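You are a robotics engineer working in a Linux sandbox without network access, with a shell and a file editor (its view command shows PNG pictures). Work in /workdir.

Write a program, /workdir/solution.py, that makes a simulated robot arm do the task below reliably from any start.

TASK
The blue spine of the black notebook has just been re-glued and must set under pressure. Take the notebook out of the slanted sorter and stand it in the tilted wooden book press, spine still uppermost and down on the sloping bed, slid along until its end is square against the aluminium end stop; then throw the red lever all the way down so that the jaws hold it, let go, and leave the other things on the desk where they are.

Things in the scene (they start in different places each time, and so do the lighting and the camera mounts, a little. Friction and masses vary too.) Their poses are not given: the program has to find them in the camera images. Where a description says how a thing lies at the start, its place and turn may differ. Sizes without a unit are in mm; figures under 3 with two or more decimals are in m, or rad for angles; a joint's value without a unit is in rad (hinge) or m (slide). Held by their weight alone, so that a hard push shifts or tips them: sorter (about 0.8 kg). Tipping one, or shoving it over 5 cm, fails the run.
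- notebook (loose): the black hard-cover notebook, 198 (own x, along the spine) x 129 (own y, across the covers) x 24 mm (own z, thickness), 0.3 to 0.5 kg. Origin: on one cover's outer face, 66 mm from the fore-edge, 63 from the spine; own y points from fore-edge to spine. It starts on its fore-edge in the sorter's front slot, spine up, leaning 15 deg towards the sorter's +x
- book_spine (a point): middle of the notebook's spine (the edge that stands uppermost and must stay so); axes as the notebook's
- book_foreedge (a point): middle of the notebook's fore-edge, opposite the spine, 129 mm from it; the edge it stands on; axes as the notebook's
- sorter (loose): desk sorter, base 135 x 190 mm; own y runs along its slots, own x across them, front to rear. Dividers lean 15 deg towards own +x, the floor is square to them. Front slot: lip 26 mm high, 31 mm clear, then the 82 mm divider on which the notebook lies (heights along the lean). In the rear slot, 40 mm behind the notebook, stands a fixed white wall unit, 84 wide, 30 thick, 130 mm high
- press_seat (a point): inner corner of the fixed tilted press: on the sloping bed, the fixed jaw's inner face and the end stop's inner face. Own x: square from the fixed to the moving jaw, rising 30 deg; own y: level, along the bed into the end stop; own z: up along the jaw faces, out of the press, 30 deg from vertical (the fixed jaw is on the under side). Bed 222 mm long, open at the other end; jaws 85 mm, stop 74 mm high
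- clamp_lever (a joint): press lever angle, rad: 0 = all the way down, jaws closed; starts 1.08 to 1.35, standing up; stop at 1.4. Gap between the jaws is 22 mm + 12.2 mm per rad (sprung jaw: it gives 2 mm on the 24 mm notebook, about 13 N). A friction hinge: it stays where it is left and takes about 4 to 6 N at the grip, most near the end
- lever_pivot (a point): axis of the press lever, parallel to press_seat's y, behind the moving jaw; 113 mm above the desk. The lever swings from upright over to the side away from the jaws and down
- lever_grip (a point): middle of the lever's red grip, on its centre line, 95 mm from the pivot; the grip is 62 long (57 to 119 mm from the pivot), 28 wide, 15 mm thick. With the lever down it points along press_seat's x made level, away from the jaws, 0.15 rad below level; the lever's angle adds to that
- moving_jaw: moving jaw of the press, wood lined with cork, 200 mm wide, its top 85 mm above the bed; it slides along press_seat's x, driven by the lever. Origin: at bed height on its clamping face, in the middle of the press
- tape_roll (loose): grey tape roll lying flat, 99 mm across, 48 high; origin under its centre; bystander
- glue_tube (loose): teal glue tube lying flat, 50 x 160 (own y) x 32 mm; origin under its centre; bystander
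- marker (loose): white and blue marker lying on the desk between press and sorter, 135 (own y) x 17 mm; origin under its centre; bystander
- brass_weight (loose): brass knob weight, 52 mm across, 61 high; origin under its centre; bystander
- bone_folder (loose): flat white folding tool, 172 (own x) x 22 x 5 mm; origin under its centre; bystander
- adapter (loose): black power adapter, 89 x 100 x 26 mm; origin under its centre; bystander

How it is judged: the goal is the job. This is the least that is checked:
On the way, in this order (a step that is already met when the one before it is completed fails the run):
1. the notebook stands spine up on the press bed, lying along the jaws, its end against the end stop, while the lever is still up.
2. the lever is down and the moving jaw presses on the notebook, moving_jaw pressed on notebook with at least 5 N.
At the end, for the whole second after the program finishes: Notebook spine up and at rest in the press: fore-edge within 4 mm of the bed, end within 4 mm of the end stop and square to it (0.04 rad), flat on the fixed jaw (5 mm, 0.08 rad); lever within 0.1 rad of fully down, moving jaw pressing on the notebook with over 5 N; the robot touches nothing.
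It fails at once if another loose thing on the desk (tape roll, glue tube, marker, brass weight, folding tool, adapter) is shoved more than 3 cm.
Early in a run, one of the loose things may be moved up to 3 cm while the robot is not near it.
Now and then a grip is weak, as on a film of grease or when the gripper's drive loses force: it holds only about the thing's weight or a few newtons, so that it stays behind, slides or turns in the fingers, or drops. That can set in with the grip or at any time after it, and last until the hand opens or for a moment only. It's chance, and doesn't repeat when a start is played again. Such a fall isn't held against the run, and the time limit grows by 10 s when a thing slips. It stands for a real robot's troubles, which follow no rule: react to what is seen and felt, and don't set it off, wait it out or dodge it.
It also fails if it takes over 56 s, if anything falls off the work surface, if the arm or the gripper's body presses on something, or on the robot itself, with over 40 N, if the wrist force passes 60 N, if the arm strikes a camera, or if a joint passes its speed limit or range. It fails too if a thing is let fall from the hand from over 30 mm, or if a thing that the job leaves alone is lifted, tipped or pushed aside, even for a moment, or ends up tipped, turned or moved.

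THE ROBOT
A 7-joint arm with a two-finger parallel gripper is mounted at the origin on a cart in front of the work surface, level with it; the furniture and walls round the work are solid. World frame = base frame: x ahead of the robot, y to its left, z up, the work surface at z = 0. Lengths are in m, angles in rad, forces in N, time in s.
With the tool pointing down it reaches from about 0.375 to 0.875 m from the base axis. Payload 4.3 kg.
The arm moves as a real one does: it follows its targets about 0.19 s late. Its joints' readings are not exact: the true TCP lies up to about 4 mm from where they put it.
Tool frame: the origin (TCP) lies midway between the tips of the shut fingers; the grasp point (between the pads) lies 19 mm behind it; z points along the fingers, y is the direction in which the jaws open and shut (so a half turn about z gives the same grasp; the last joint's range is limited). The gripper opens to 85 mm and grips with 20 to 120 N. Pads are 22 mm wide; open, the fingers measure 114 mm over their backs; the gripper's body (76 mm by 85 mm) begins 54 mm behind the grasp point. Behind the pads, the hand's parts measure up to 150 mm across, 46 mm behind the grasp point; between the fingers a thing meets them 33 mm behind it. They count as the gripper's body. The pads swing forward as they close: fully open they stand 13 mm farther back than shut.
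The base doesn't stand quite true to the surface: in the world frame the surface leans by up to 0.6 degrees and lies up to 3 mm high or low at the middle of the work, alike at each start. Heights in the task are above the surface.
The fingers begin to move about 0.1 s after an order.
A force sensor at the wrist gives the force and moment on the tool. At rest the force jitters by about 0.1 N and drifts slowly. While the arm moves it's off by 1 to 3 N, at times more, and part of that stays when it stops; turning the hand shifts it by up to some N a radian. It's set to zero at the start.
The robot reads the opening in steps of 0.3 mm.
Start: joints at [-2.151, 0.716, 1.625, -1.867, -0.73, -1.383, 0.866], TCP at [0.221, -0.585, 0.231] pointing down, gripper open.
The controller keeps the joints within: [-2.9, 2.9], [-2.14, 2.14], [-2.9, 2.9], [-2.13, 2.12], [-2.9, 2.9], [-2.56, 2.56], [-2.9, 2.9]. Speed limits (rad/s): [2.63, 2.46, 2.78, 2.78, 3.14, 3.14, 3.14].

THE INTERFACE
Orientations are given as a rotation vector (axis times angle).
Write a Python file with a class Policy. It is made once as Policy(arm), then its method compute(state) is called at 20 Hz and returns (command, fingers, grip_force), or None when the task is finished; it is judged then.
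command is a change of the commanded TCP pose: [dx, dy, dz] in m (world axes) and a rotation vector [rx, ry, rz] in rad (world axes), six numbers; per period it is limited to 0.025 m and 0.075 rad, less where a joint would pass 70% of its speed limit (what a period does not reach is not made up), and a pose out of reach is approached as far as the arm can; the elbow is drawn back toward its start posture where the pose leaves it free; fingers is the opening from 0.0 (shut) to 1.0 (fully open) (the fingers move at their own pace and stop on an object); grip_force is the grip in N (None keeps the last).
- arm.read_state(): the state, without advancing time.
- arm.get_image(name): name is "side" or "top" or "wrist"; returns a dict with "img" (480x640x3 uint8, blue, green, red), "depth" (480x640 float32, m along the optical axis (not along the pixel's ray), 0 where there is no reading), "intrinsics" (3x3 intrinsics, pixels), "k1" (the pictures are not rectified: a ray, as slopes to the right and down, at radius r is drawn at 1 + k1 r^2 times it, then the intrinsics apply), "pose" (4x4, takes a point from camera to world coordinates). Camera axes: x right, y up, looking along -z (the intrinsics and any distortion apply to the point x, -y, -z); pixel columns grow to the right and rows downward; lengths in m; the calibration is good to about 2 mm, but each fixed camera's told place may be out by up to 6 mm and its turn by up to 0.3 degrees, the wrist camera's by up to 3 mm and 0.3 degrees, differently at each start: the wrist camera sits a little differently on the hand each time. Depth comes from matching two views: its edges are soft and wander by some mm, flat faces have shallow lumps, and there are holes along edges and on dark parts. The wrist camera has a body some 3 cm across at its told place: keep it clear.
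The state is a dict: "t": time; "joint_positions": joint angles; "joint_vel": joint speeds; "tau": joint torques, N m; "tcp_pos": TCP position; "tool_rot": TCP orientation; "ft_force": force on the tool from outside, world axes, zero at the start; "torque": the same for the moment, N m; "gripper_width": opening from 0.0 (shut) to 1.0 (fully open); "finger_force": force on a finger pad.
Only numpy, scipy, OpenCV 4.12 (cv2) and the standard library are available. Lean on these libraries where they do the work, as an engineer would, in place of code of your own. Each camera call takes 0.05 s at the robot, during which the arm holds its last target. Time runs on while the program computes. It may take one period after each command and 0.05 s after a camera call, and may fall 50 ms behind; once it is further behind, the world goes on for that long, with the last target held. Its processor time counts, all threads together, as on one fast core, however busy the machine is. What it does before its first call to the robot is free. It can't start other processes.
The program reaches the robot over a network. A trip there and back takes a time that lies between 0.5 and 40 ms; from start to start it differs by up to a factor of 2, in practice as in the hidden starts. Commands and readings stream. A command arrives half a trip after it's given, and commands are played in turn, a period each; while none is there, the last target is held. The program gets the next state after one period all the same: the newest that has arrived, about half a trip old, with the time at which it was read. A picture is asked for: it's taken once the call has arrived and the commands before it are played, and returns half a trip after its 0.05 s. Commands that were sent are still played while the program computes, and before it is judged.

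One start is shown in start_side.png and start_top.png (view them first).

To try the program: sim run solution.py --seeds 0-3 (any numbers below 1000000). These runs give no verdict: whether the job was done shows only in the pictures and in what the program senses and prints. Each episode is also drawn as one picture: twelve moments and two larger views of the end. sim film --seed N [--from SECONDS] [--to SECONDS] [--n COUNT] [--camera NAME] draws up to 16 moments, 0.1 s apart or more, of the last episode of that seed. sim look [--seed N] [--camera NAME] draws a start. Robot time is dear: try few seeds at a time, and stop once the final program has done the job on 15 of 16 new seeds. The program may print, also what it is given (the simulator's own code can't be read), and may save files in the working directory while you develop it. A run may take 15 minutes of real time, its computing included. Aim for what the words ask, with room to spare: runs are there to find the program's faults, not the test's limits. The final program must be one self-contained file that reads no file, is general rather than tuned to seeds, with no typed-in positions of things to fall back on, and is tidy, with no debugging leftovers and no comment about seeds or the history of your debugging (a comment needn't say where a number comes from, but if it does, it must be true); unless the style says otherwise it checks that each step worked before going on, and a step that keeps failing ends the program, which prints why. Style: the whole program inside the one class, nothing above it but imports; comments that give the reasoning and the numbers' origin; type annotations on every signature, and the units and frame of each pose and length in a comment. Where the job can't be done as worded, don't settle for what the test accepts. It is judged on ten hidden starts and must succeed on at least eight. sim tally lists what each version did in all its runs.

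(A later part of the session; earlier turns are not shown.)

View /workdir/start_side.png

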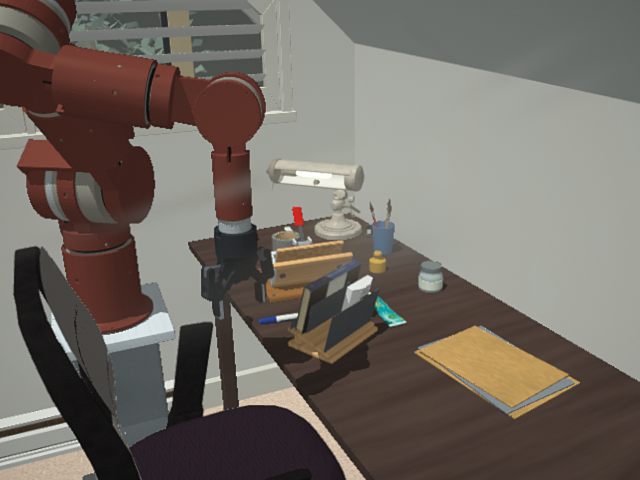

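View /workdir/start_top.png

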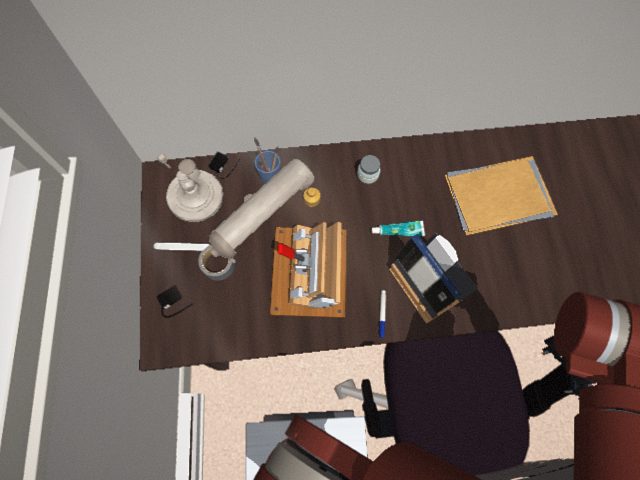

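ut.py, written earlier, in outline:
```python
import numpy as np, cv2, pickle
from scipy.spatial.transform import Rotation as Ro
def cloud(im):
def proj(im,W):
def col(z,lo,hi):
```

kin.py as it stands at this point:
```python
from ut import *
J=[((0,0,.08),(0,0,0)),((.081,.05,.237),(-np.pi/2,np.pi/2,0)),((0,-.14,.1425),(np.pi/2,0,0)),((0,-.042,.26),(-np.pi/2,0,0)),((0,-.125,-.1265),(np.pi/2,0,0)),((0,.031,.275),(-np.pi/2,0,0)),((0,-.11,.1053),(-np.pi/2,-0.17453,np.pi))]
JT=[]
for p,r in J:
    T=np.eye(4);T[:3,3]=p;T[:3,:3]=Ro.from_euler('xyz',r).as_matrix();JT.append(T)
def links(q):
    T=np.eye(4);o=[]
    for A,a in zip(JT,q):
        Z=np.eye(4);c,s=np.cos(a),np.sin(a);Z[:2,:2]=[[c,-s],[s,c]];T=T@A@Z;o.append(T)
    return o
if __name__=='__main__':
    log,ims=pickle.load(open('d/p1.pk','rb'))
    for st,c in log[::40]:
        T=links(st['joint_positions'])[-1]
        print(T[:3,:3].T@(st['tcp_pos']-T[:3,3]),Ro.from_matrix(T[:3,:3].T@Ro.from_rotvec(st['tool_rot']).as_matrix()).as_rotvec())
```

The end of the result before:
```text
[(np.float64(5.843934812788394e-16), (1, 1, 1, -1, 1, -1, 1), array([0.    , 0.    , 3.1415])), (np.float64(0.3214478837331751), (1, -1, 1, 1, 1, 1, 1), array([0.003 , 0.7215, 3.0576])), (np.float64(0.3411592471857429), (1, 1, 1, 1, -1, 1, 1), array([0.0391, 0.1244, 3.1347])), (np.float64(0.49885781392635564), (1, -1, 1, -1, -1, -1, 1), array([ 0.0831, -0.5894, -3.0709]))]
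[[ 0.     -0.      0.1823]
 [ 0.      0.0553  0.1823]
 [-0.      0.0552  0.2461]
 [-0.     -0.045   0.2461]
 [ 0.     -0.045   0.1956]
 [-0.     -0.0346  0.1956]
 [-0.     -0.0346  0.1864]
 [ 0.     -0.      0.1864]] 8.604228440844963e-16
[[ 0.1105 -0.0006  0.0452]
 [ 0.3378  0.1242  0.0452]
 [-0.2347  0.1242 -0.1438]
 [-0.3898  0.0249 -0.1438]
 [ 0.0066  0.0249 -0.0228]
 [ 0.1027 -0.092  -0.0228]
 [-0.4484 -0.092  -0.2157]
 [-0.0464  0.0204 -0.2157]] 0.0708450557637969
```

```bash
cd /workdir; cat > probe0.py <<'E'
import numpy as np, pickle, time, os
class Policy:
    def __init__(s, arm): s.arm=arm; s.n=0
    def compute(s, st):
        d={k:s.arm.get_image(k) for k in ("top","side","wrist")}
        d['st']=st
        n='%08d'%(int(abs(d['top']['pose'][0,3])*1e9)%10**8)
        print(n)
        pickle.dump(d,open(f'/workdir/d/s_{n}.pk','wb'))
        return None
E
time sim run probe0.py --seeds 0-19 > s0.txt; cat s0.txt | grep -v peaks | tr '\n' ' '; ls d
```

```text
seed 0: ran (1.49 s)   printed:     86489482 seed 1: ran (1.56 s, 0.06 s of it while the program computed)   printed:     86247422 seed 2: ran (1.65 s, 0.13 s of it while the program computed)   printed:     72637385 seed 3: ran (1.63 s, 0.12 s of it while the program computed)   printed:     87866808 seed 4: ran (1.5 s)   printed:     88423585 seed 5: ran (1.52 s)   printed:     62965485 seed 6: ran (1.49 s)   printed:     70749184 seed 7: ran (1.49 s)   printed:     87553972 seed 8: ran (1.49 s)   printed:     61803877 seed 9: ran (1.6 s, 0.09 s of it while the program computed)   printed:     60555637 seed 10: ran (1.5 s)   printed:     75592538 seed 11: ran (1.5 s)   printed:     63766353 seed 12: ran (1.49 s)   printed:     67567343 seed 13: ran (1.51 s)   printed:     86642208 seed 14: ran (1.5 s)   printed:     62594479 seed 15: ran (1.5 s)   printed:     66353813 seed 16: ran (1.52 s)   printed:     60429238 seed 17: ran (1.51 s)   printed:     83506240 seed 18: ran (1.52 s)   printed:     57460867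 seed 19: ran (1.49 s)   printed:     67986794 20 run p1.pk
s0_0.pk
s_57460867.pk
s_60429238.pk
s_60555637.pk
s_61803877.pk
s_62594479.pk
s_62965485.pk
s_63766353.pk
s_66353813.pk
s_67567343.pk
s_67986794.pk
s_70749184.pk
s_72637385.pk
s_75592538.pk
s_83506240.pk
s_86247422.pk
s_86489482.pk
s_86642208.pk
s_87553972.pk
s_87866808.pk
s_88423585.pk

real	1m5.430s
user	0m0.043s
sys	0m0.015s
```

```bash
cd /workdir; i=0; for n in $(grep -E '^ +[0-9]{8}$' s0.txt); do mv d/s_$n.pk d/st$i.pk; i=$((i+1)); done; python3 -c "
from ut import *
T=[]
for i in range(20):
    d=pickle.load(open(f'd/st{i}.pk','rb'))
    P=cloud(d['top']).reshape(-1,3);C=d['top']['img'].reshape(-1,3);k=P[:,2]<.45
    T.append(scatter(P[k],C[k],0,1,(0.3,.85),(-.6,.3),620,0.05,1))
cv2.imwrite('m.png',np.vstack([np.hstack(T[i:i+5]) for i in range(0,20,5)]))"
```

View /workdir/m.png

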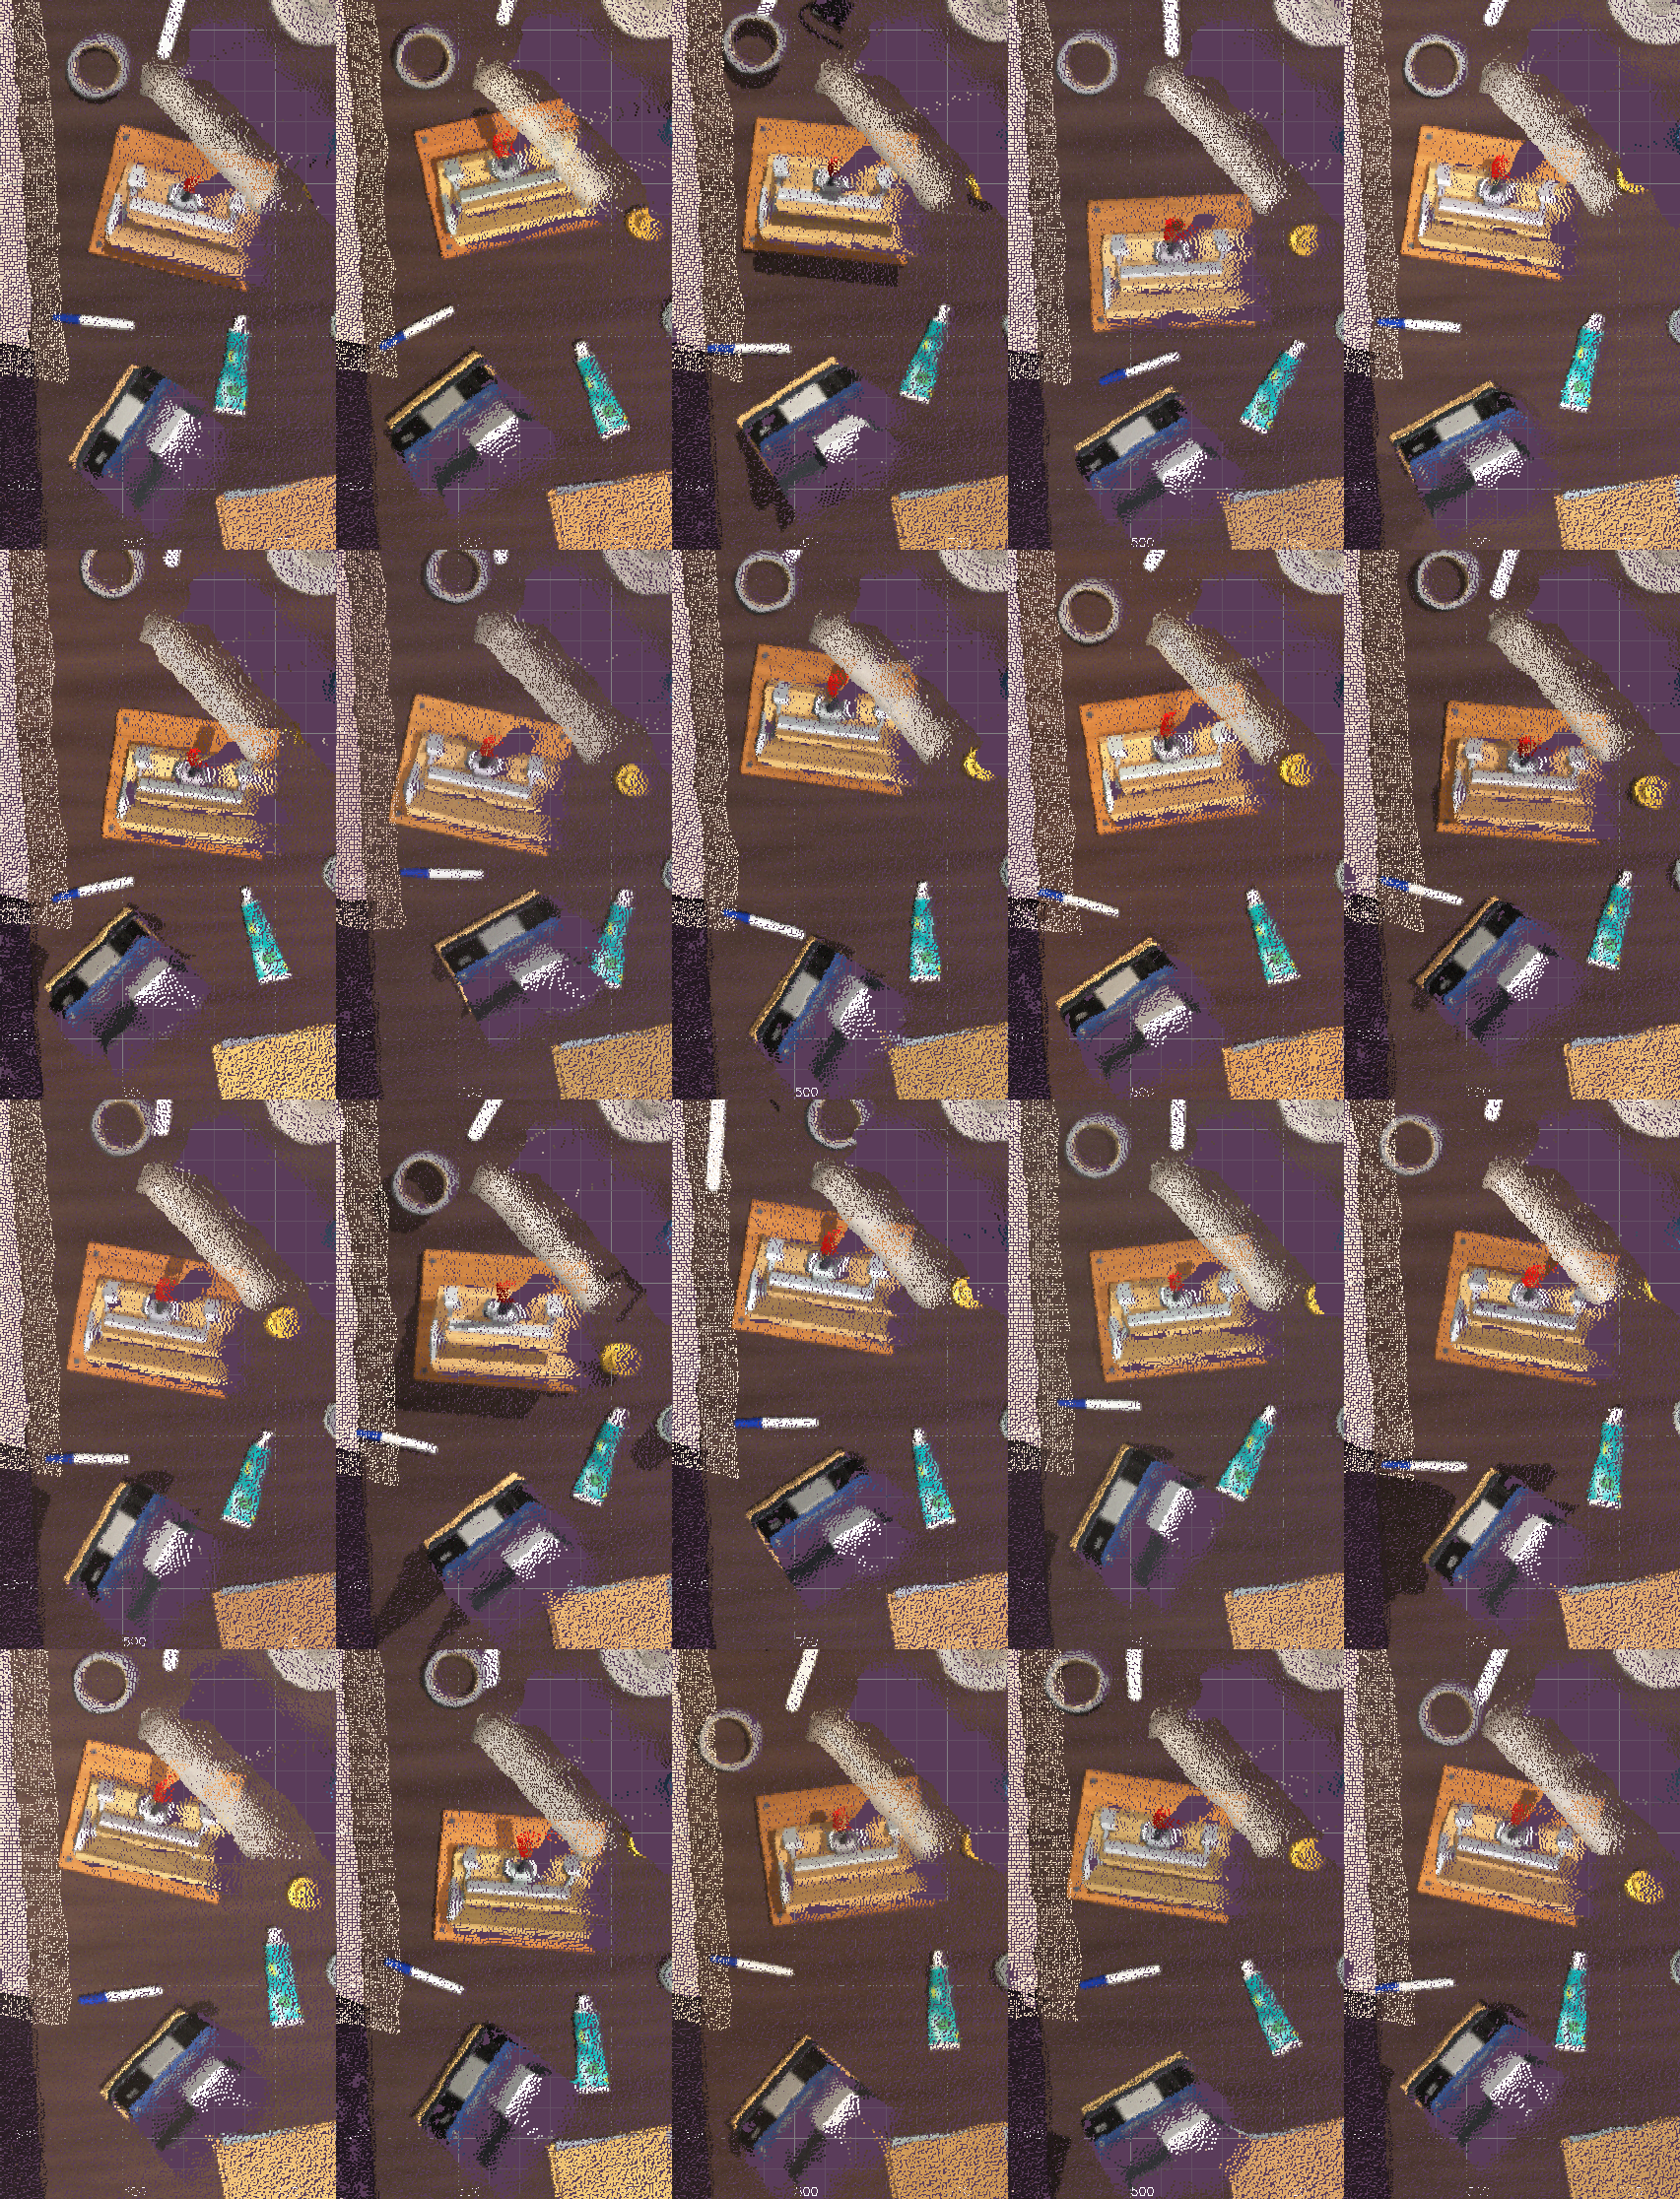

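```bash
cd /workdir; cat > a2.py <<'E'
from ut import *
from scipy.optimize import least_squares
log,ims=pickle.load(open('d/p1.pk','rb'))
w=[i[1] for i in ims if i[0]=='wrist']
def pf(yaw,t=np.pi/6):
    c,s=np.cos(yaw),np.sin(yaw);y=-np.array([c,s,0]);h=np.array([-s,c,0]);x=h*np.cos(t)+[0,0,np.sin(t)];return np.stack([x,y,np.cross(x,y)],1)
def clean(im):
    W=cloud(im);d=im['depth'];k=np.ones((3,3),np.uint8)
    ok=(cv2.erode(d,k)>0)&(cv2.dilate(d,k)-cv2.erode(d,k)<0.025*d)
    return W[ok],im['img'][ok]
def sdf(Q,B):
    c=(B[:,0]+B[:,1])/2;h=(B[:,1]-B[:,0])/2
    q=abs(Q[:,None]-c)-h
    return (np.linalg.norm(np.maximum(q,0),axis=2)+np.minimum(q.max(2),0)).min(1)
def boxes(g): return np.array([[[-.013,-.222,-.01],[0,.01,.085]],[[0,-.222,-.01],[.08,0,0]],[[0,0,0],[.038,.01,.074]],[[g,-.211,0],[g+.01,-.011,.085]]])
out=[]
for k in (3,4,5,7):
    P,C=clean(w[k]);x=np.array([.48-.009+0.02,-.06,.04,np.radians(13),.036])
    for th in (.015,.006,.003):
        f=lambda x,P:sdf((P-x[:3])@pf(x[3]),boxes(x[4]))
        m=abs(f(x,P))<th
        x=least_squares(f,x,args=(P[m][::5],),loss='cauchy',f_scale=th/4,x_scale=[1,1,1,10,1]).x
    print(k,x,m.sum())
    Q=(P-x[:3])@pf(x[3])
    m=(Q[:,1]>-.25)&(Q[:,1]<.04)&(Q[:,2]<0.16)
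    if k in(3,4):out.append(np.hstack([scatter(Q[m],C[m],0,2,(-.04,.2),(-.04,.14),3400,r=1),scatter(Q[m&(P[:,2]>.03)],C[m&(P[:,2]>.03)],1,0,(-.25,.03),(-.03,.15),3400,r=1)]))
    red=(C[:,2]>120)&(C[:,1]<50)&(P[:,2]>.12)&(P[:,2]<.25)&(abs(Q[:,1]+.111)<.03)
    r=Q[red];u=np.linalg.svd(r[:,[0,2]]-r[:,[0,2]].mean(0),full_matrices=False)[2][0];u*=np.sign(u[0]);s=r[:,[0,2]]@u;n=np.array([-u[1],u[0]])
    a=np.arctan2(u[1],u[0])+np.pi/6+.15
    print(' lever',a,'gap',.022+.0122*a,'y',np.percentile(r[:,1],[1,50,99]),'s',np.percentile(s,[.5,99.5]),'pivot',u*(np.percentile(s,[.5,99.5]).mean()-.088)+n*(np.median(r[:,[0,2]]@n)-.0075))
row=[]
for k in (0,2):
    P,C=clean(w[k]);R=pf(np.radians(38),np.radians(15));Q=(P-[.495,-.395,.18])@R
    blue=(C[:,0]>1.25*C[:,2])&(P[:,2]>.15);b=P[blue];u=np.linalg.svd(b-b.mean(0),full_matrices=False)[2];print(u,b.mean(0));u=u[0]*np.sign(u[0,0])
    R=pf(np.arctan2(u[1],u[0]),np.radians(15));Q=(P-b.mean(0))@R;m=abs(Q[:,1])<.12
    row.append(scatter(Q[m],C[m],0,2,(-.1,.12),(-.17,.01),3400,r=1))
r=np.hstack(row);r=np.pad(r,((0,0),(0,out[0].shape[1]-r.shape[1]),(0,0)))
cv2.imwrite('m.png',np.vstack(out+[r]))
P=np.vstack([cloud(i[1]).reshape(-1,3) for i in ims if i[0]!='wrist'][:2]+[clean(w[k])[0] for k in (3,6,7)]);C=np.vstack([i[1]['img'].reshape(-1,3) for i in ims if i[0]!='wrist'][:2]+[clean(w[k])[1] for k in (3,6,7)])
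a=np.radians(-46);R=np.array([[np.cos(a),np.sin(a),0],[-np.sin(a),np.cos(a),0],[0,0,1]]).T
Q=(P-[.65,.07,0])@R;m=(abs(Q[:,0])<.22)&(abs(Q[:,1])<.25)&(Q[:,2]>.2)&(Q[:,2]<.4)
cv2.imwrite('m2.png',np.vstack([scatter(Q[m],C[m],1,2,(-.22,.22),(.2,.36),2500,r=1),scatter(Q[m]*[1,-1,1],C[m],0,2,(-.22,.22),(.2,.36),2500,r=1),scatter(Q[m],C[m],0,1,(-.22,.22),(-.08,.08),2500,r=1)]))
E
python3 a2.py
```

View /workdir/m.png

View /workdir/m2.png

```text
3 [ 0.4916 -0.0646  0.042   0.2273  0.036 ] 10997
 lever 1.1597550626451314 gap 0.0361490117642706 y [-0.1164 -0.1057 -0.0942] s [0.1488 0.2044] pivot [0.0814 0.0356]
4 [ 0.4917 -0.064   0.0421  0.2264  0.0351] 20287
 lever 1.172011408819783 gap 0.036298539187601356 y [-0.1163 -0.1056 -0.0939] s [0.1476 0.204 ] pivot [0.0811 0.0346]
5 [ 0.4904 -0.0595  0.0431  0.2139  0.0433] 27805
 lever 1.165597208907006 gap 0.03622028594866547 y [-0.1152 -0.1037 -0.0916] s [0.1447 0.2026] pivot [0.0781 0.0355]
7 [ 0.4877 -0.0622  0.0429  0.2143  0.0376] 18326
 lever 1.1768797059418805 gap 0.03635793241249094 y [-0.1173 -0.1051 -0.0949] s [0.1443 0.1932] pivot [0.0745 0.0321]
[[-0.3087 -0.1224 -0.9433]
 [ 0.745   0.5854 -0.3198]
 [-0.5913  0.8014  0.0895]] [ 0.4765 -0.4097  0.2108]
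[[ 0.1833  0.4313  0.8834]
 [-0.7896 -0.4707  0.3936]
 [-0.5856  0.7697 -0.2543]] [ 0.492  -0.3853  0.1871]
```

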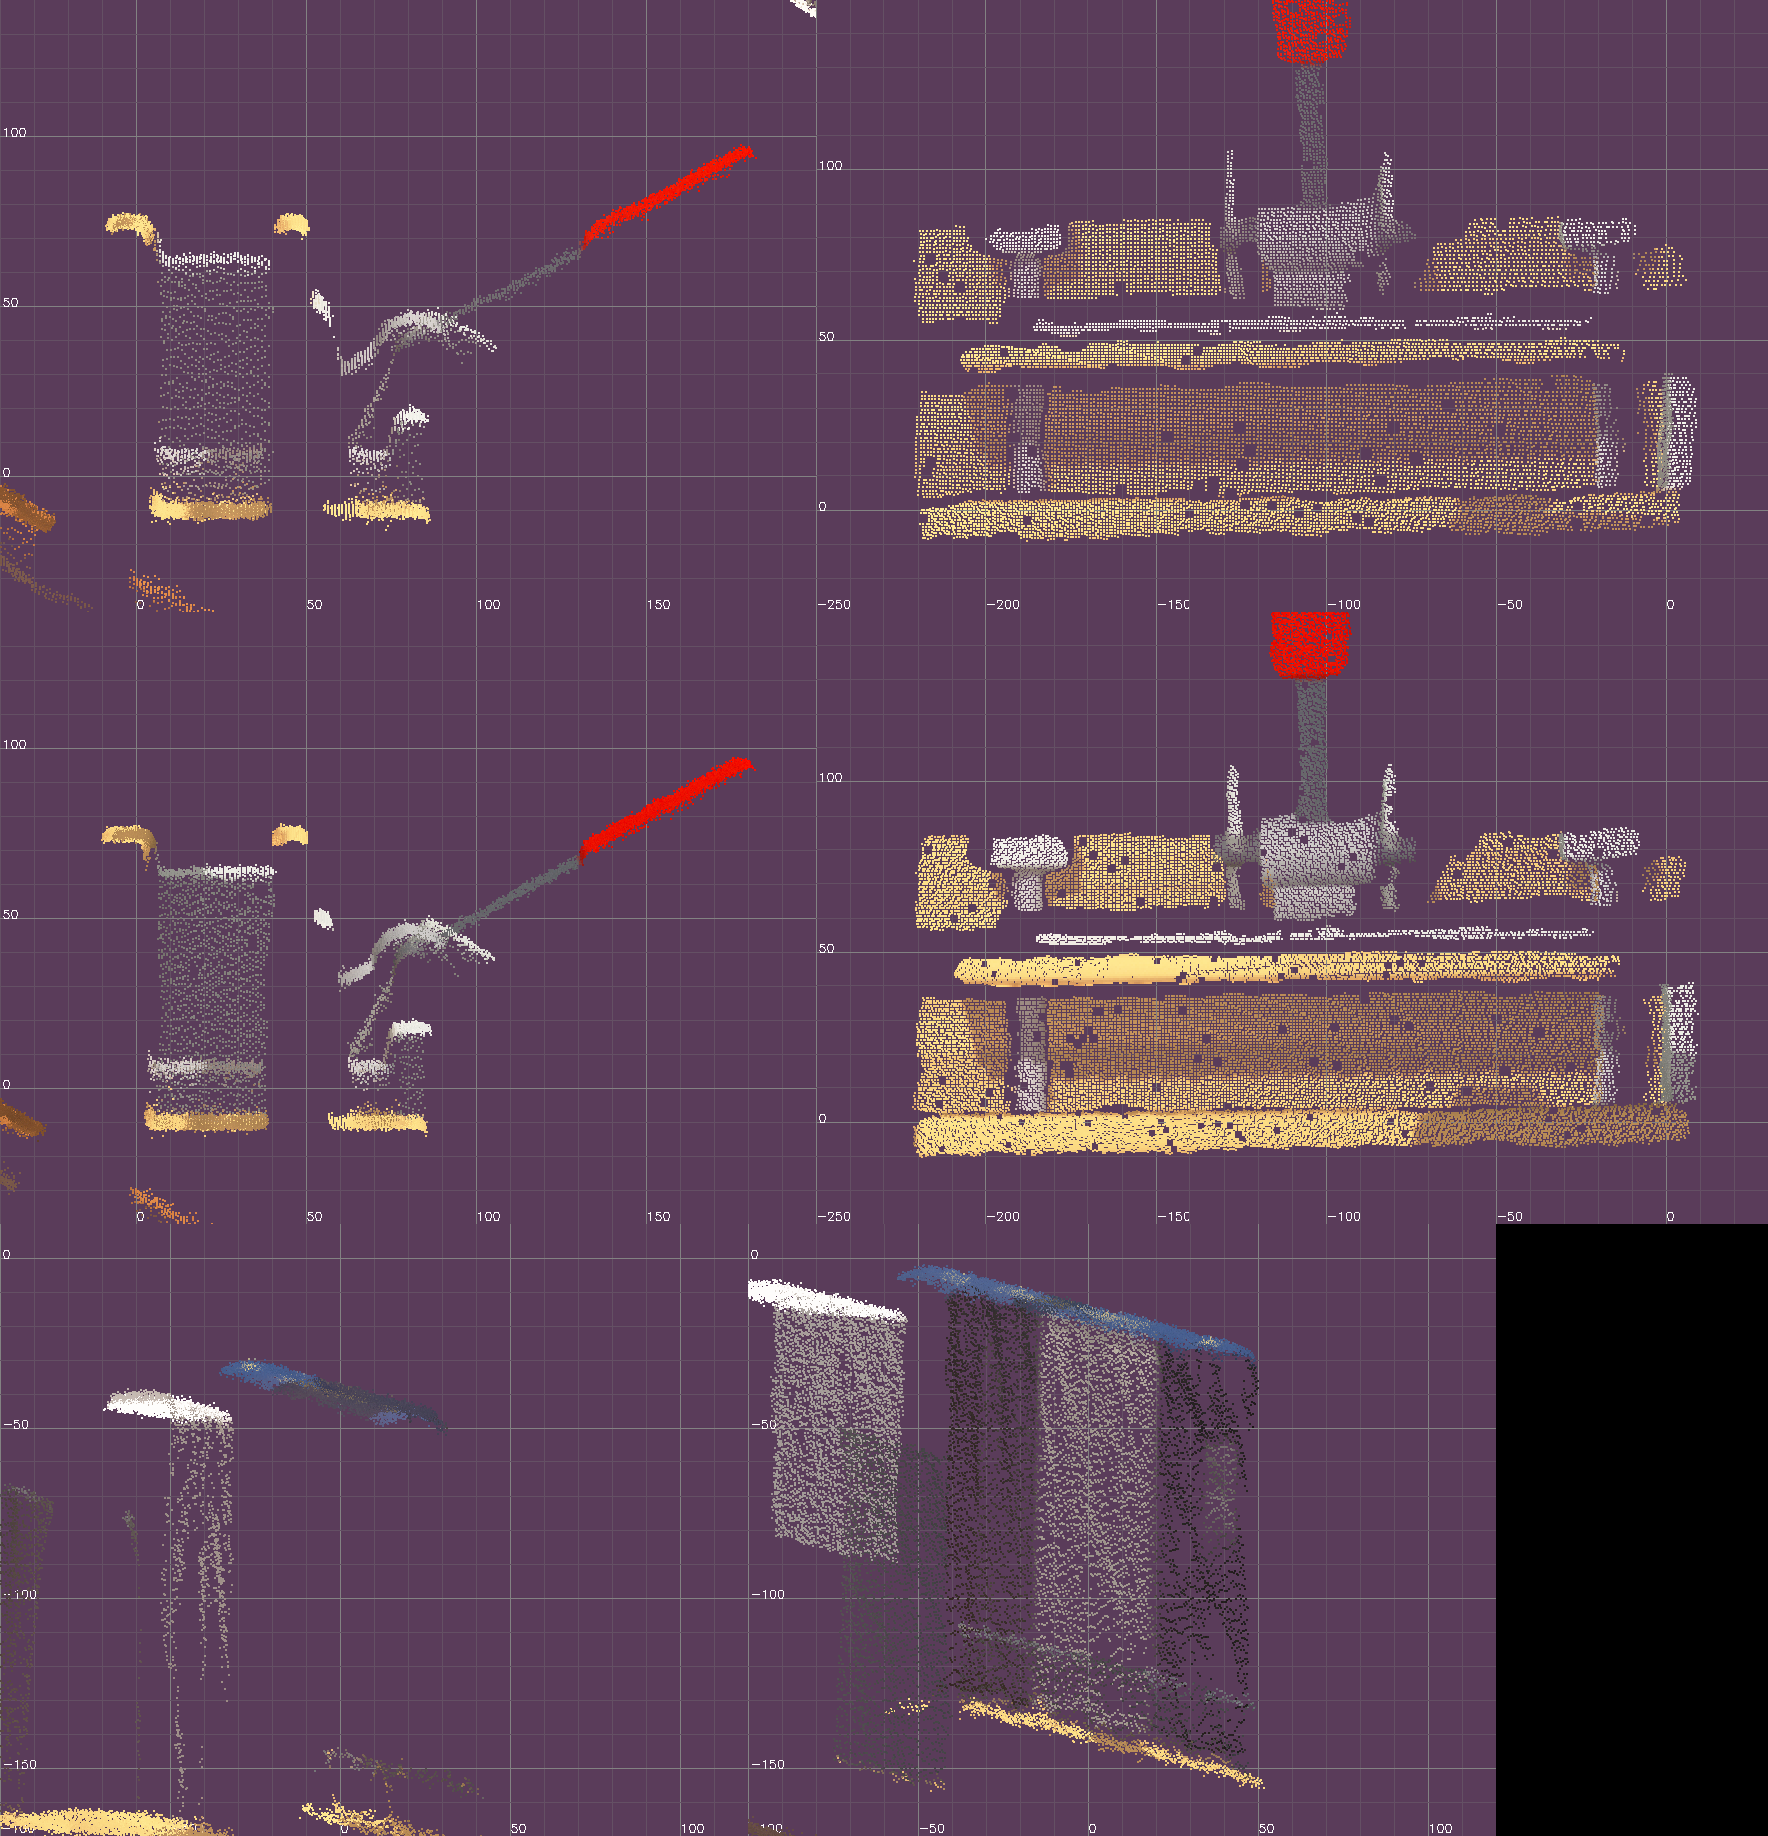

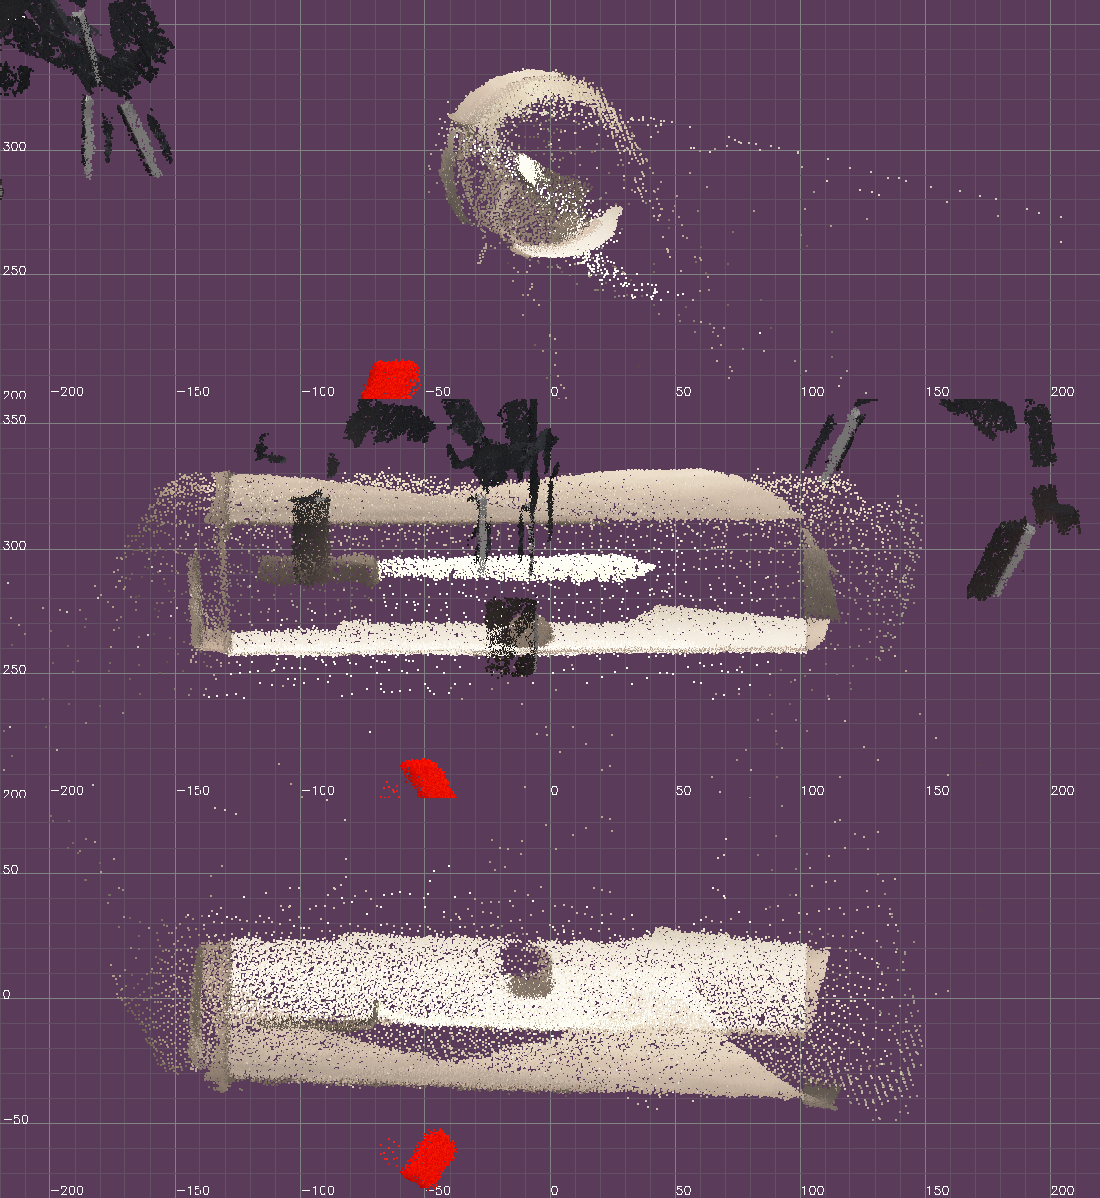

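```bash
cd /workdir; cat > kin.py <<'E'
from ut import *
AX=[(2,1),(1,1),(2,1),(1,-1),(2,1),(1,-1),(2,1)]
OFF=np.array([[0,0,.3646],[0,0,0],[0,.1105,.4922],[0,0,0],[0,-.09,.3912],[0,0,0],[0,-.0692,.3728]])
Q0=np.array([-2.151,0.716,1.625,-1.867,-0.73,-1.383,0.866]);LIM=np.array([2.9,2.14,2.9,2.12,2.9,2.56,2.9])
def rot(a,t):
    c,s=np.cos(t),np.sin(t)
    return np.array([[c,-s,0],[s,c,0],[0,0,1]]) if a==2 else np.array([[c,0,s],[0,1,0],[-s,0,c]])
def fk(q):
    R=np.eye(3);p=np.array([0,0,.3646]);ps=[];ax=[]
    L=[[0,.1105,0],[0,0,.4922],[0,-.09,0],[0,0,.3912],[0,-.0692,0],[0,0,.3728],[0,0,0]]
    for (a,s),t,l in zip(AX,q,L):
        ps.append(p);ax.append(s*R[:,a]);R=R@rot(a,s*t);p=p+R@l
    J=np.vstack([np.cross(ax,p-np.array(ps)).T,np.array(ax).T])
    return p,R@np.diag([-1,-1,1]),J,ps
if __name__=='__main__':
    print(fk(Q0)[:2])
E
python3 kin.py
cat > lev.py <<'E'
from kin import *
import itertools
a=np.radians(-46.5);U=np.array([np.cos(a),np.sin(a),0]);LC=np.array([.65,.07,.294])-.006*np.array([-U[1],U[0],0])-.015*U
def lamp(P):
    d=P-LC;s=np.clip(d@U,-.135,.135);return np.linalg.norm(d-s[:,None]*U,axis=1)-.042
S=[(0,0,-.012,.012),(0,0,-.03,.015)]+[(0,s*y,z,r) for s in(1,-1) for y,z,r in[(.018,-.052,.02),(.032,-.07,.02),(.046,-.088,.02),(.03,-.105,.022)]]+[(0,0,z,.044) for z in np.arange(-.11,-.25,-.025)]+[(0,0,z,.052) for z in np.arange(-.25,-.4,-.03)]+[(.076,-.023,-.142,.024)]
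S=np.array(S)
def box(Q,lo,hi):
    lo,hi=np.array(lo),np.array(hi);q=abs(Q-(lo+hi)/2)-(hi-lo)/2;return np.linalg.norm(np.maximum(q,0),axis=1)+np.minimum(q.max(1),0)
def pf(yaw,t=np.pi/6):
    c,s=np.cos(yaw),np.sin(yaw);y=-np.array([c,s,0]);h=np.array([-s,c,0]);x=h*np.cos(t)+[0,0,np.sin(t)];return np.stack([x,y,np.cross(x,y)],1)
def att(az,tilt,yaw):
    b=np.array([np.cos(az),np.sin(az),0]);return Ro.from_rotvec(np.cross([0,0,1],b)*tilt).as_matrix()@rot(2,yaw)@np.diag([1,-1,-1])
def ev(piv,pyaw,R,r=.085):
    Rp=pf(pyaw);seat=piv-Rp@[.076,-.105,.045];h=np.array([-np.sin(pyaw),np.cos(pyaw),0]);o=[]
    for al in np.linspace(1.4,-.15,7):
        u=h*np.cos(al)+[0,0,np.sin(al)];n=-h*np.sin(al)+[0,0,np.cos(al)]
        t=piv+r*u+.01*n;P=t+S[:,:3]@R.T;Q=(P-seat)@Rp
        pr=np.minimum.reduce([box(Q,[0,-.198,0],[.024,0,.129]),box(Q,[0,-.222,0],[.05,0,.085]),box(Q,[.05,-.135,0],[.105,-.075,.06])])
        L=(P-piv)@np.stack([u,Rp[:,1],n],1)
        lv=box(L,[0,-.014,-.0075],[.119,.014,.0075])[2:]-S[2:,3]
        w=t-.3728*R[:,2]
        o.append([(lamp(P)-S[:,3]).min(),(pr-S[:,3]).min(),lv.min(),np.linalg.norm(w-[0,0,.3646])])
    return np.min(o,0)
if __name__=='__main__':
  cases=[((.585,.03),13),((.565,.05),-10),((.61,-.02),-15),((.62,.05),0),((.55,-.11),10),((.54,.0),15),((.54,-.03),-15),((.55,.05),-12),((.6,.04),-15)]
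  res=[]
  for az,tilt,yaw in itertools.product(range(-150,-70,10),range(20,55,5),range(-120,100,15)):
    r=np.array([ev(np.array([*p,.113]),np.radians(y),att(*np.radians([az,tilt,yaw]))) for p,y in cases])
    m=r.min(0);res.append((min(m[0],m[1]+.005,m[2]+.015,m[3]-.44),az,tilt,yaw,m,r[:,0]))
  res.sort(key=lambda x:-x[0])
  for r in res[:25]:print(r)
  for r in [r for r in res if abs(r[3])<20][:6]:print(r)
E
python3 lev.py
python3 -c "
from kin import *
log,ims=pickle.load(open('d/p1.pk','rb'))
for s,c in log[::15]:
    q=s['joint_positions'];p,R,J,ps=fk(q);N=np.linalg.svd(J)[2][-1]
    print(round(s['t'],1),q,np.linalg.norm(p-.3728*R[:,2]-[0,0,.3646]).round(3),(N@(q-Q0)*np.sign(N[0])).round(3))
"
```

```text
(array([ 0.2211, -0.5846,  0.2313]), array([[ 0.3537, -0.9354,  0.0006],
       [-0.9354, -0.3537,  0.0001],
       [ 0.0001, -0.0006, -1.    ]]))
(np.float64(-0.01189667494540535), -110, 50, -90, array([-0.0119, -0.0139,  0.0055,  0.4596]), array([ 0.0251,  0.0125,  0.0215, -0.0119,  0.1327,  0.0733,  0.0698,  0.0193, -0.0027]))
(np.float64(-0.01189667494540535), -110, 50, 90, array([-0.0119, -0.007 ,  0.0055,  0.4596]), array([ 0.0251,  0.0125,  0.0215, -0.0119,  0.1327,  0.0733,  0.0698,  0.0193, -0.0027]))
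(np.float64(-0.012833546733338207), -100, 50, -90, array([-0.0115, -0.0178,  0.0067,  0.5089]), array([ 0.0205,  0.0102,  0.0193, -0.0115,  0.1267,  0.0679,  0.0652,  0.0174, -0.0042]))
(np.float64(-0.014144730616277017), -110, 45, -120, array([-0.0141, -0.0124,  0.0103,  0.4585]), array([ 0.0296,  0.0133,  0.0241, -0.0141,  0.141 ,  0.0817,  0.0747,  0.0219, -0.0053]))
(np.float64(-0.014144730616277017), -110, 45, -105, array([-0.0141, -0.0097,  0.0131,  0.4585]), array([ 0.0274,  0.0133,  0.0241, -0.0141,  0.1347,  0.0755,  0.0724,  0.0219, -0.0053]))
(np.float64(-0.014542825611892785), -110, 50, -105, array([-0.0052, -0.0195,  0.0095,  0.4596]), array([ 0.0344,  0.0218,  0.0316, -0.0052,  0.1406,  0.0822,  0.0795,  0.0295,  0.0035]))
(np.float64(-0.016284067289451407), -100, 50, -105, array([-0.0108, -0.0213,  0.0077,  0.5089]), array([ 0.0307,  0.0151,  0.026 , -0.0108,  0.1353,  0.0775,  0.0749,  0.0234, -0.0026]))
(np.float64(-0.017167130090388134), -110, 50, -120, array([-0.0052, -0.0222,  0.0064,  0.4596]), array([ 0.0377,  0.0218,  0.0328, -0.0052,  0.1448,  0.0891,  0.0829,  0.0302,  0.0035]))
(np.float64(-0.017444251663545456), -100, 50, -120, array([-0.0108, -0.0224,  0.0039,  0.5089]), array([ 0.0308,  0.0151,  0.026 , -0.0108,  0.1416,  0.082 ,  0.0759,  0.0234, -0.0026]))
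(np.float64(-0.018409411743148994), -90, 50, -120, array([-0.0184, -0.0212,  0.0015,  0.5564]), array([ 0.0222,  0.0069,  0.0175, -0.0184,  0.1323,  0.0728,  0.0672,  0.015 , -0.0099]))
(np.float64(-0.018409411743148994), -90, 50, -105, array([-0.0184, -0.0225,  0.0052,  0.5564]), array([ 0.0222,  0.0069,  0.0175, -0.0184,  0.1287,  0.0723,  0.0672,  0.015 , -0.0099]))
(np.float64(-0.018409411743148994), -90, 50, -90, array([-0.0184, -0.0207,  0.0091,  0.5564]), array([ 0.0164,  0.0069,  0.0166, -0.0184,  0.1193,  0.0623,  0.0597,  0.0141, -0.0099]))
(np.float64(-0.018826967597334494), -100, 50, 90, array([-0.0188, -0.0067,  0.0067,  0.5089]), array([ 0.0205,  0.0102,  0.0193, -0.0188,  0.1267,  0.0679,  0.0652,  0.0174, -0.0116]))
(np.float64(-0.01896498467256816), -110, 45, -90, array([-0.019 , -0.004 ,  0.0094,  0.4585]), array([ 0.018 ,  0.0052,  0.0142, -0.019 ,  0.1258,  0.0664,  0.0626,  0.012 , -0.0099]))
(np.float64(-0.019487112082750453), -100, 45, -120, array([-0.0195, -0.0127,  0.0079,  0.5043]), array([ 0.0231,  0.0071,  0.0181, -0.0195,  0.1345,  0.0749,  0.0682,  0.0155, -0.011 ]))
(np.float64(-0.019487112082750453), -100, 45, -105, array([-0.0195, -0.0116,  0.0115,  0.5043]), array([ 0.0231,  0.0071,  0.0181, -0.0195,  0.1296,  0.0712,  0.0682,  0.0155, -0.011 ]))
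(np.float64(-0.019487112082750453), -100, 45, -90, array([-0.0195, -0.0079,  0.0106,  0.5043]), array([ 0.0139,  0.0033,  0.0123, -0.0195,  0.1205,  0.0615,  0.0588,  0.0105, -0.0111]))
(np.float64(-0.019942880342376804), -110, 45, 90, array([-0.0199, -0.0016,  0.0094,  0.4585]), array([ 0.018 ,  0.0052,  0.0142, -0.0199,  0.1258,  0.0664,  0.0626,  0.012 , -0.0127]))
(np.float64(-0.020589737442348908), -110, 50, -75, array([-0.0206, -0.015 ,  0.0015,  0.4596]), array([ 0.0179,  0.0041,  0.0135, -0.0206,  0.1263,  0.0669,  0.0623,  0.0112, -0.0108]))
(np.float64(-0.02079622824991072), -100, 50, -75, array([-0.0208, -0.0145,  0.0029,  0.5089]), array([ 0.0127,  0.0018,  0.0103, -0.0208,  0.1199,  0.0607,  0.0578,  0.0083, -0.0134]))
(np.float64(-0.021656119773575566), -120, 40, -120, array([-0.0195,  0.0004,  0.0102,  0.4183]), array([ 0.0255,  0.0089,  0.0189, -0.0195,  0.1378,  0.0778,  0.0705,  0.0169, -0.0103]))
(np.float64(-0.021656119773575566), -120, 40, -105, array([-0.0195,  0.0045,  0.0132,  0.4183]), array([ 0.0225,  0.0085,  0.0181, -0.0195,  0.1312,  0.0717,  0.0671,  0.0158, -0.0103]))
(np.float64(-0.022495685599894875), -90, 50, -75, array([-0.0225, -0.0162,  0.0052,  0.5564]), array([ 0.0073, -0.0023,  0.0076, -0.0225,  0.1123,  0.054 ,  0.0514,  0.005 , -0.0141]))
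(np.float64(-0.023139888992482906), -110, 40, -120, array([-0.0231, -0.0018,  0.0111,  0.4597]), array([ 0.0212,  0.0048,  0.0152, -0.0231,  0.1334,  0.0736,  0.0663,  0.0131, -0.0142]))
(np.float64(-0.023139888992482906), -110, 40, -105, array([-0.0231,  0.0009,  0.0139,  0.4597]), array([ 0.0204,  0.0048,  0.0152, -0.0231,  0.1279,  0.0686,  0.0652,  0.0131, -0.0142]))
(np.float64(-0.030096810774622063), -120, 50, -15, array([-0.0252, -0.0258, -0.0074,  0.4099]), array([ 0.0219,  0.0041,  0.0157, -0.0252,  0.1339,  0.0742,  0.067 ,  0.0132, -0.017 ]))
(np.float64(-0.03117047145023954), -110, 50, -15, array([-0.0312, -0.0271, -0.0082,  0.4596]), array([ 0.0164, -0.0037,  0.0071, -0.0312,  0.1289,  0.0693,  0.0621,  0.0048, -0.0226]))
(np.float64(-0.034949665916941194), -120, 50, 0, array([-0.0349, -0.0247, -0.0049,  0.4099]), array([ 0.0176, -0.0046,  0.006 , -0.0349,  0.1333,  0.0719,  0.0614,  0.0038, -0.0261]))
(np.float64(-0.03761979237125404), -120, 45, -15, array([-0.0376, -0.0213, -0.0008,  0.4127]), array([ 0.0136, -0.0077,  0.004 , -0.0376,  0.1257,  0.0659,  0.0584,  0.0015, -0.0292]))
(np.float64(-0.0378685860203344), -120, 50, 15, array([-0.0379, -0.0211, -0.0015,  0.4099]), array([ 0.0127, -0.0105,  0.0005, -0.0379,  0.1296,  0.0678,  0.0572, -0.0017, -0.0313]))
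(np.float64(-0.03890946580320578), -100, 50, -15, array([-0.0389, -0.0261, -0.0082,  0.5089]), array([ 0.0061, -0.011 , -0.001 , -0.0389,  0.1192,  0.0584,  0.051 , -0.003 , -0.0303]))
0.0 [-2.1514  0.7162  1.6243 -1.8671 -0.7299 -1.3833  0.8659] 0.669 0.0
0.9 [-2.0834  0.7389  1.7126 -1.8141 -0.7136 -1.4835  0.6101] 0.686 0.009
1.6 [-1.8234  0.8089  1.8019 -1.5892 -0.711  -1.7261  0.0267] 0.747 0.054
2.4 [-1.7788  0.7876  1.7604 -1.5464 -0.6946 -1.7299 -0.0773] 0.757 0.159
3.1 [-1.5324  0.8921  1.711  -1.3779 -0.7279 -1.896  -0.4366] 0.797 0.244
3.9 [-1.3907  0.9293  1.6459 -1.266  -0.7525 -1.9801 -0.6509] 0.819 0.37
4.7 [-1.4219  0.9391  1.5813 -1.4383 -0.7324 -1.8145 -0.6242] 0.781 0.479
5.6 [-1.4356  0.9062  1.5555 -1.4769 -0.7116 -1.7503 -0.6226] 0.771 0.56
6.3 [-1.7201  0.6115  1.7751 -1.8795 -0.6728 -1.3913 -0.4973] 0.666 0.564
7.2 [-1.5064  0.676   1.6579 -1.6981 -0.5489 -1.534  -0.3282] 0.712 0.641
7.9 [-1.2411  0.8619  1.5537 -1.4429 -0.3496 -1.6497  0.0146] 0.767 0.713
8.7 [-1.2525  0.8972  1.5749 -1.5414 -0.3811 -1.5575  0.0559] 0.745 0.643
9.5 [-1.2504  0.943   1.5595 -1.671  -0.426  -1.4364  0.0978] 0.712 0.614
10.4 [-1.2826  0.7047  1.6323 -1.9535 -0.4702 -1.248   0.2606] 0.633 0.595
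11.2 [-1.303   0.6954  1.6403 -1.9672 -0.4594 -1.2148  0.3018] 0.629 0.586
12.0 [-1.2786  0.1855  1.2338 -2.1241  0.2135 -0.7856  0.3177] 0.524 0.943
12.7 [-0.9378  0.1009  0.7635 -2.1258  0.4234 -0.7366  0.31  ] 0.479 1.288
13.6 [-0.7782  0.0797  0.6671 -2.1258  0.2951 -0.7403  0.6702] 0.479 1.42
14.4 [-0.5776  0.0897  0.714  -2.0681 -0.0582 -0.9964  1.7193] 0.525 1.464
```

```bash
cd /workdir; cat > lev2.py <<'E'
from lev import *
cases=[((.585,.03),13),((.565,.05),-10),((.61,-.02),-15),((.62,.05),0),((.55,-.11),10),((.54,.0),15),((.54,.05),-15),((.6,.04),-15)]
for r_ in (.075,.085,.1):
 print(r_)
 for p,y in cases:
  res=[]
  for az,tilt,yaw in itertools.product(range(-160,-80,10),range(15,60,5),range(-120,20,30)):
    m=ev(np.array([*p,.113]),np.radians(y),att(*np.radians([az,tilt,yaw])),r_)
    res.append((round(min(m[0],m[1]+.005,m[2]+.015,(m[3]-.46)),3),az,tilt,yaw,m))
  res.sort(key=lambda x:-x[0]);print(p,y,res[0][1:],[r for r in res if r[3]==0][0][1:])
E
python3 lev2.py
```

```text
0.075
(0.585, 0.03) 13 (-120, 30, -120, array([0.0134, 0.0113, 0.0038, 0.4834])) (-120, 40, 0, array([-0.0027, -0.0121,  0.0019,  0.4612]))
(0.565, 0.05) -10 (-120, 35, -120, array([0.008 , 0.0076, 0.0139, 0.478 ])) (-120, 45, 0, array([-0.0098, -0.0129,  0.0008,  0.4584]))
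(0.61, -0.02) -15 (-140, 35, -120, array([0.0204, 0.013 , 0.0141, 0.4763])) (-140, 40, 0, array([-0.0061, -0.007 ,  0.0053,  0.4585]))
(0.62, 0.05) 0 (-130, 45, -120, array([-0.0001, -0.0018,  0.0154,  0.4571])) (-120, 55, 0, array([-0.0154, -0.0231, -0.0074,  0.4885]))
(0.55, -0.11) 10 (-120, 30, -90, array([0.1131, 0.0199, 0.0118, 0.4904])) (-100, 20, 0, array([ 0.0549,  0.0068, -0.0044,  0.5481]))
(0.54, 0.0) 15 (-100, 25, -90, array([0.0416, 0.0186, 0.008 , 0.507 ])) (-110, 25, 0, array([ 0.009 ,  0.0025, -0.0036,  0.4801]))
(0.54, 0.05) -15 (-120, 30, -120, array([0.0112, 0.0126, 0.012 , 0.4732])) (-110, 45, 0, array([-0.0028, -0.0142, -0.0003,  0.4858]))
(0.6, 0.04) -15 (-130, 40, -120, array([ 0.0007, -0.0022,  0.0177,  0.472 ])) (-130, 50, 0, array([-0.0128, -0.0155, -0.0023,  0.4486]))
0.085
(0.585, 0.03) 13 (-110, 35, -120, array([0.0128, 0.0073, 0.0089, 0.5029])) (-120, 40, 0, array([-0.0079, -0.0092,  0.0055,  0.4568]))
(0.565, 0.05) -10 (-120, 40, -120, array([0.0089, 0.0022, 0.0163, 0.4669])) (-120, 45, 0, array([-0.0175, -0.0191,  0.0008,  0.4579]))
(0.61, -0.02) -15 (-140, 35, -120, array([0.0118, 0.0183, 0.0141, 0.477 ])) (-130, 45, 0, array([-0.0024, -0.0177,  0.0022,  0.4833]))
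(0.62, 0.05) 0 (-120, 50, -120, array([-0.001 , -0.011 ,  0.009 ,  0.4903])) (-120, 55, 0, array([-0.0226, -0.0272, -0.0074,  0.4857]))
(0.55, -0.11) 10 (-110, 30, -90, array([0.1046, 0.0241, 0.0127, 0.517 ])) (-120, 20, 0, array([0.0577, 0.0124, 0.0017, 0.5   ]))
(0.54, 0.0) 15 (-100, 30, -90, array([0.042 , 0.0222, 0.012 , 0.5006])) (-110, 25, 0, array([0.0041, 0.0054, 0.0035, 0.4759]))
(0.54, 0.05) -15 (-110, 40, -90, array([0.0089, 0.0043, 0.0131, 0.49  ])) (-110, 45, 0, array([-0.0112, -0.02  , -0.0003,  0.4859]))
(0.6, 0.04) -15 (-130, 45, -120, array([ 0.0012, -0.0054,  0.0152,  0.4597])) (-130, 50, 0, array([-0.021 , -0.0217, -0.0023,  0.449 ]))
0.1
(0.585, 0.03) 13 (-110, 40, -120, array([0.0125, 0.0091, 0.014 , 0.4911])) (-110, 50, 0, array([-0.0008, -0.0118, -0.002 ,  0.4858]))
(0.565, 0.05) -10 (-110, 45, -120, array([ 0.0007, -0.0022,  0.0105,  0.5021])) (-120, 50, 0, array([-0.016 , -0.0194, -0.006 ,  0.4507]))
(0.61, -0.02) -15 (-130, 40, -120, array([0.0081, 0.011 , 0.0186, 0.4944])) (-130, 50, 0, array([-0.0016, -0.0169, -0.0023,  0.4743]))
(0.62, 0.05) 0 (-120, 50, -120, array([-0.013 , -0.0159,  0.009 ,  0.4873])) (-130, 55, 0, array([-0.0255, -0.0134, -0.0031,  0.4326]))
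(0.55, -0.11) 10 (-110, 25, -60, array([0.0767, 0.0338, 0.0199, 0.511 ])) (-120, 15, 0, array([0.0367, 0.0271, 0.016 , 0.5042]))
(0.54, 0.0) 15 (-100, 30, -90, array([0.0333, 0.0268, 0.0177, 0.4938])) (-110, 30, 0, array([0.0086, 0.0035, 0.0134, 0.4618]))
(0.54, 0.05) -15 (-110, 40, -120, array([0.0044, 0.0087, 0.0143, 0.4912])) (-110, 50, 0, array([-0.0128, -0.0212, -0.0087,  0.4839]))
(0.6, 0.04) -15 (-120, 50, -120, array([-0.0056, -0.0108,  0.0091,  0.4956])) (-130, 55, 0, array([-0.0193, -0.0228, -0.0105,  0.4403]))
```

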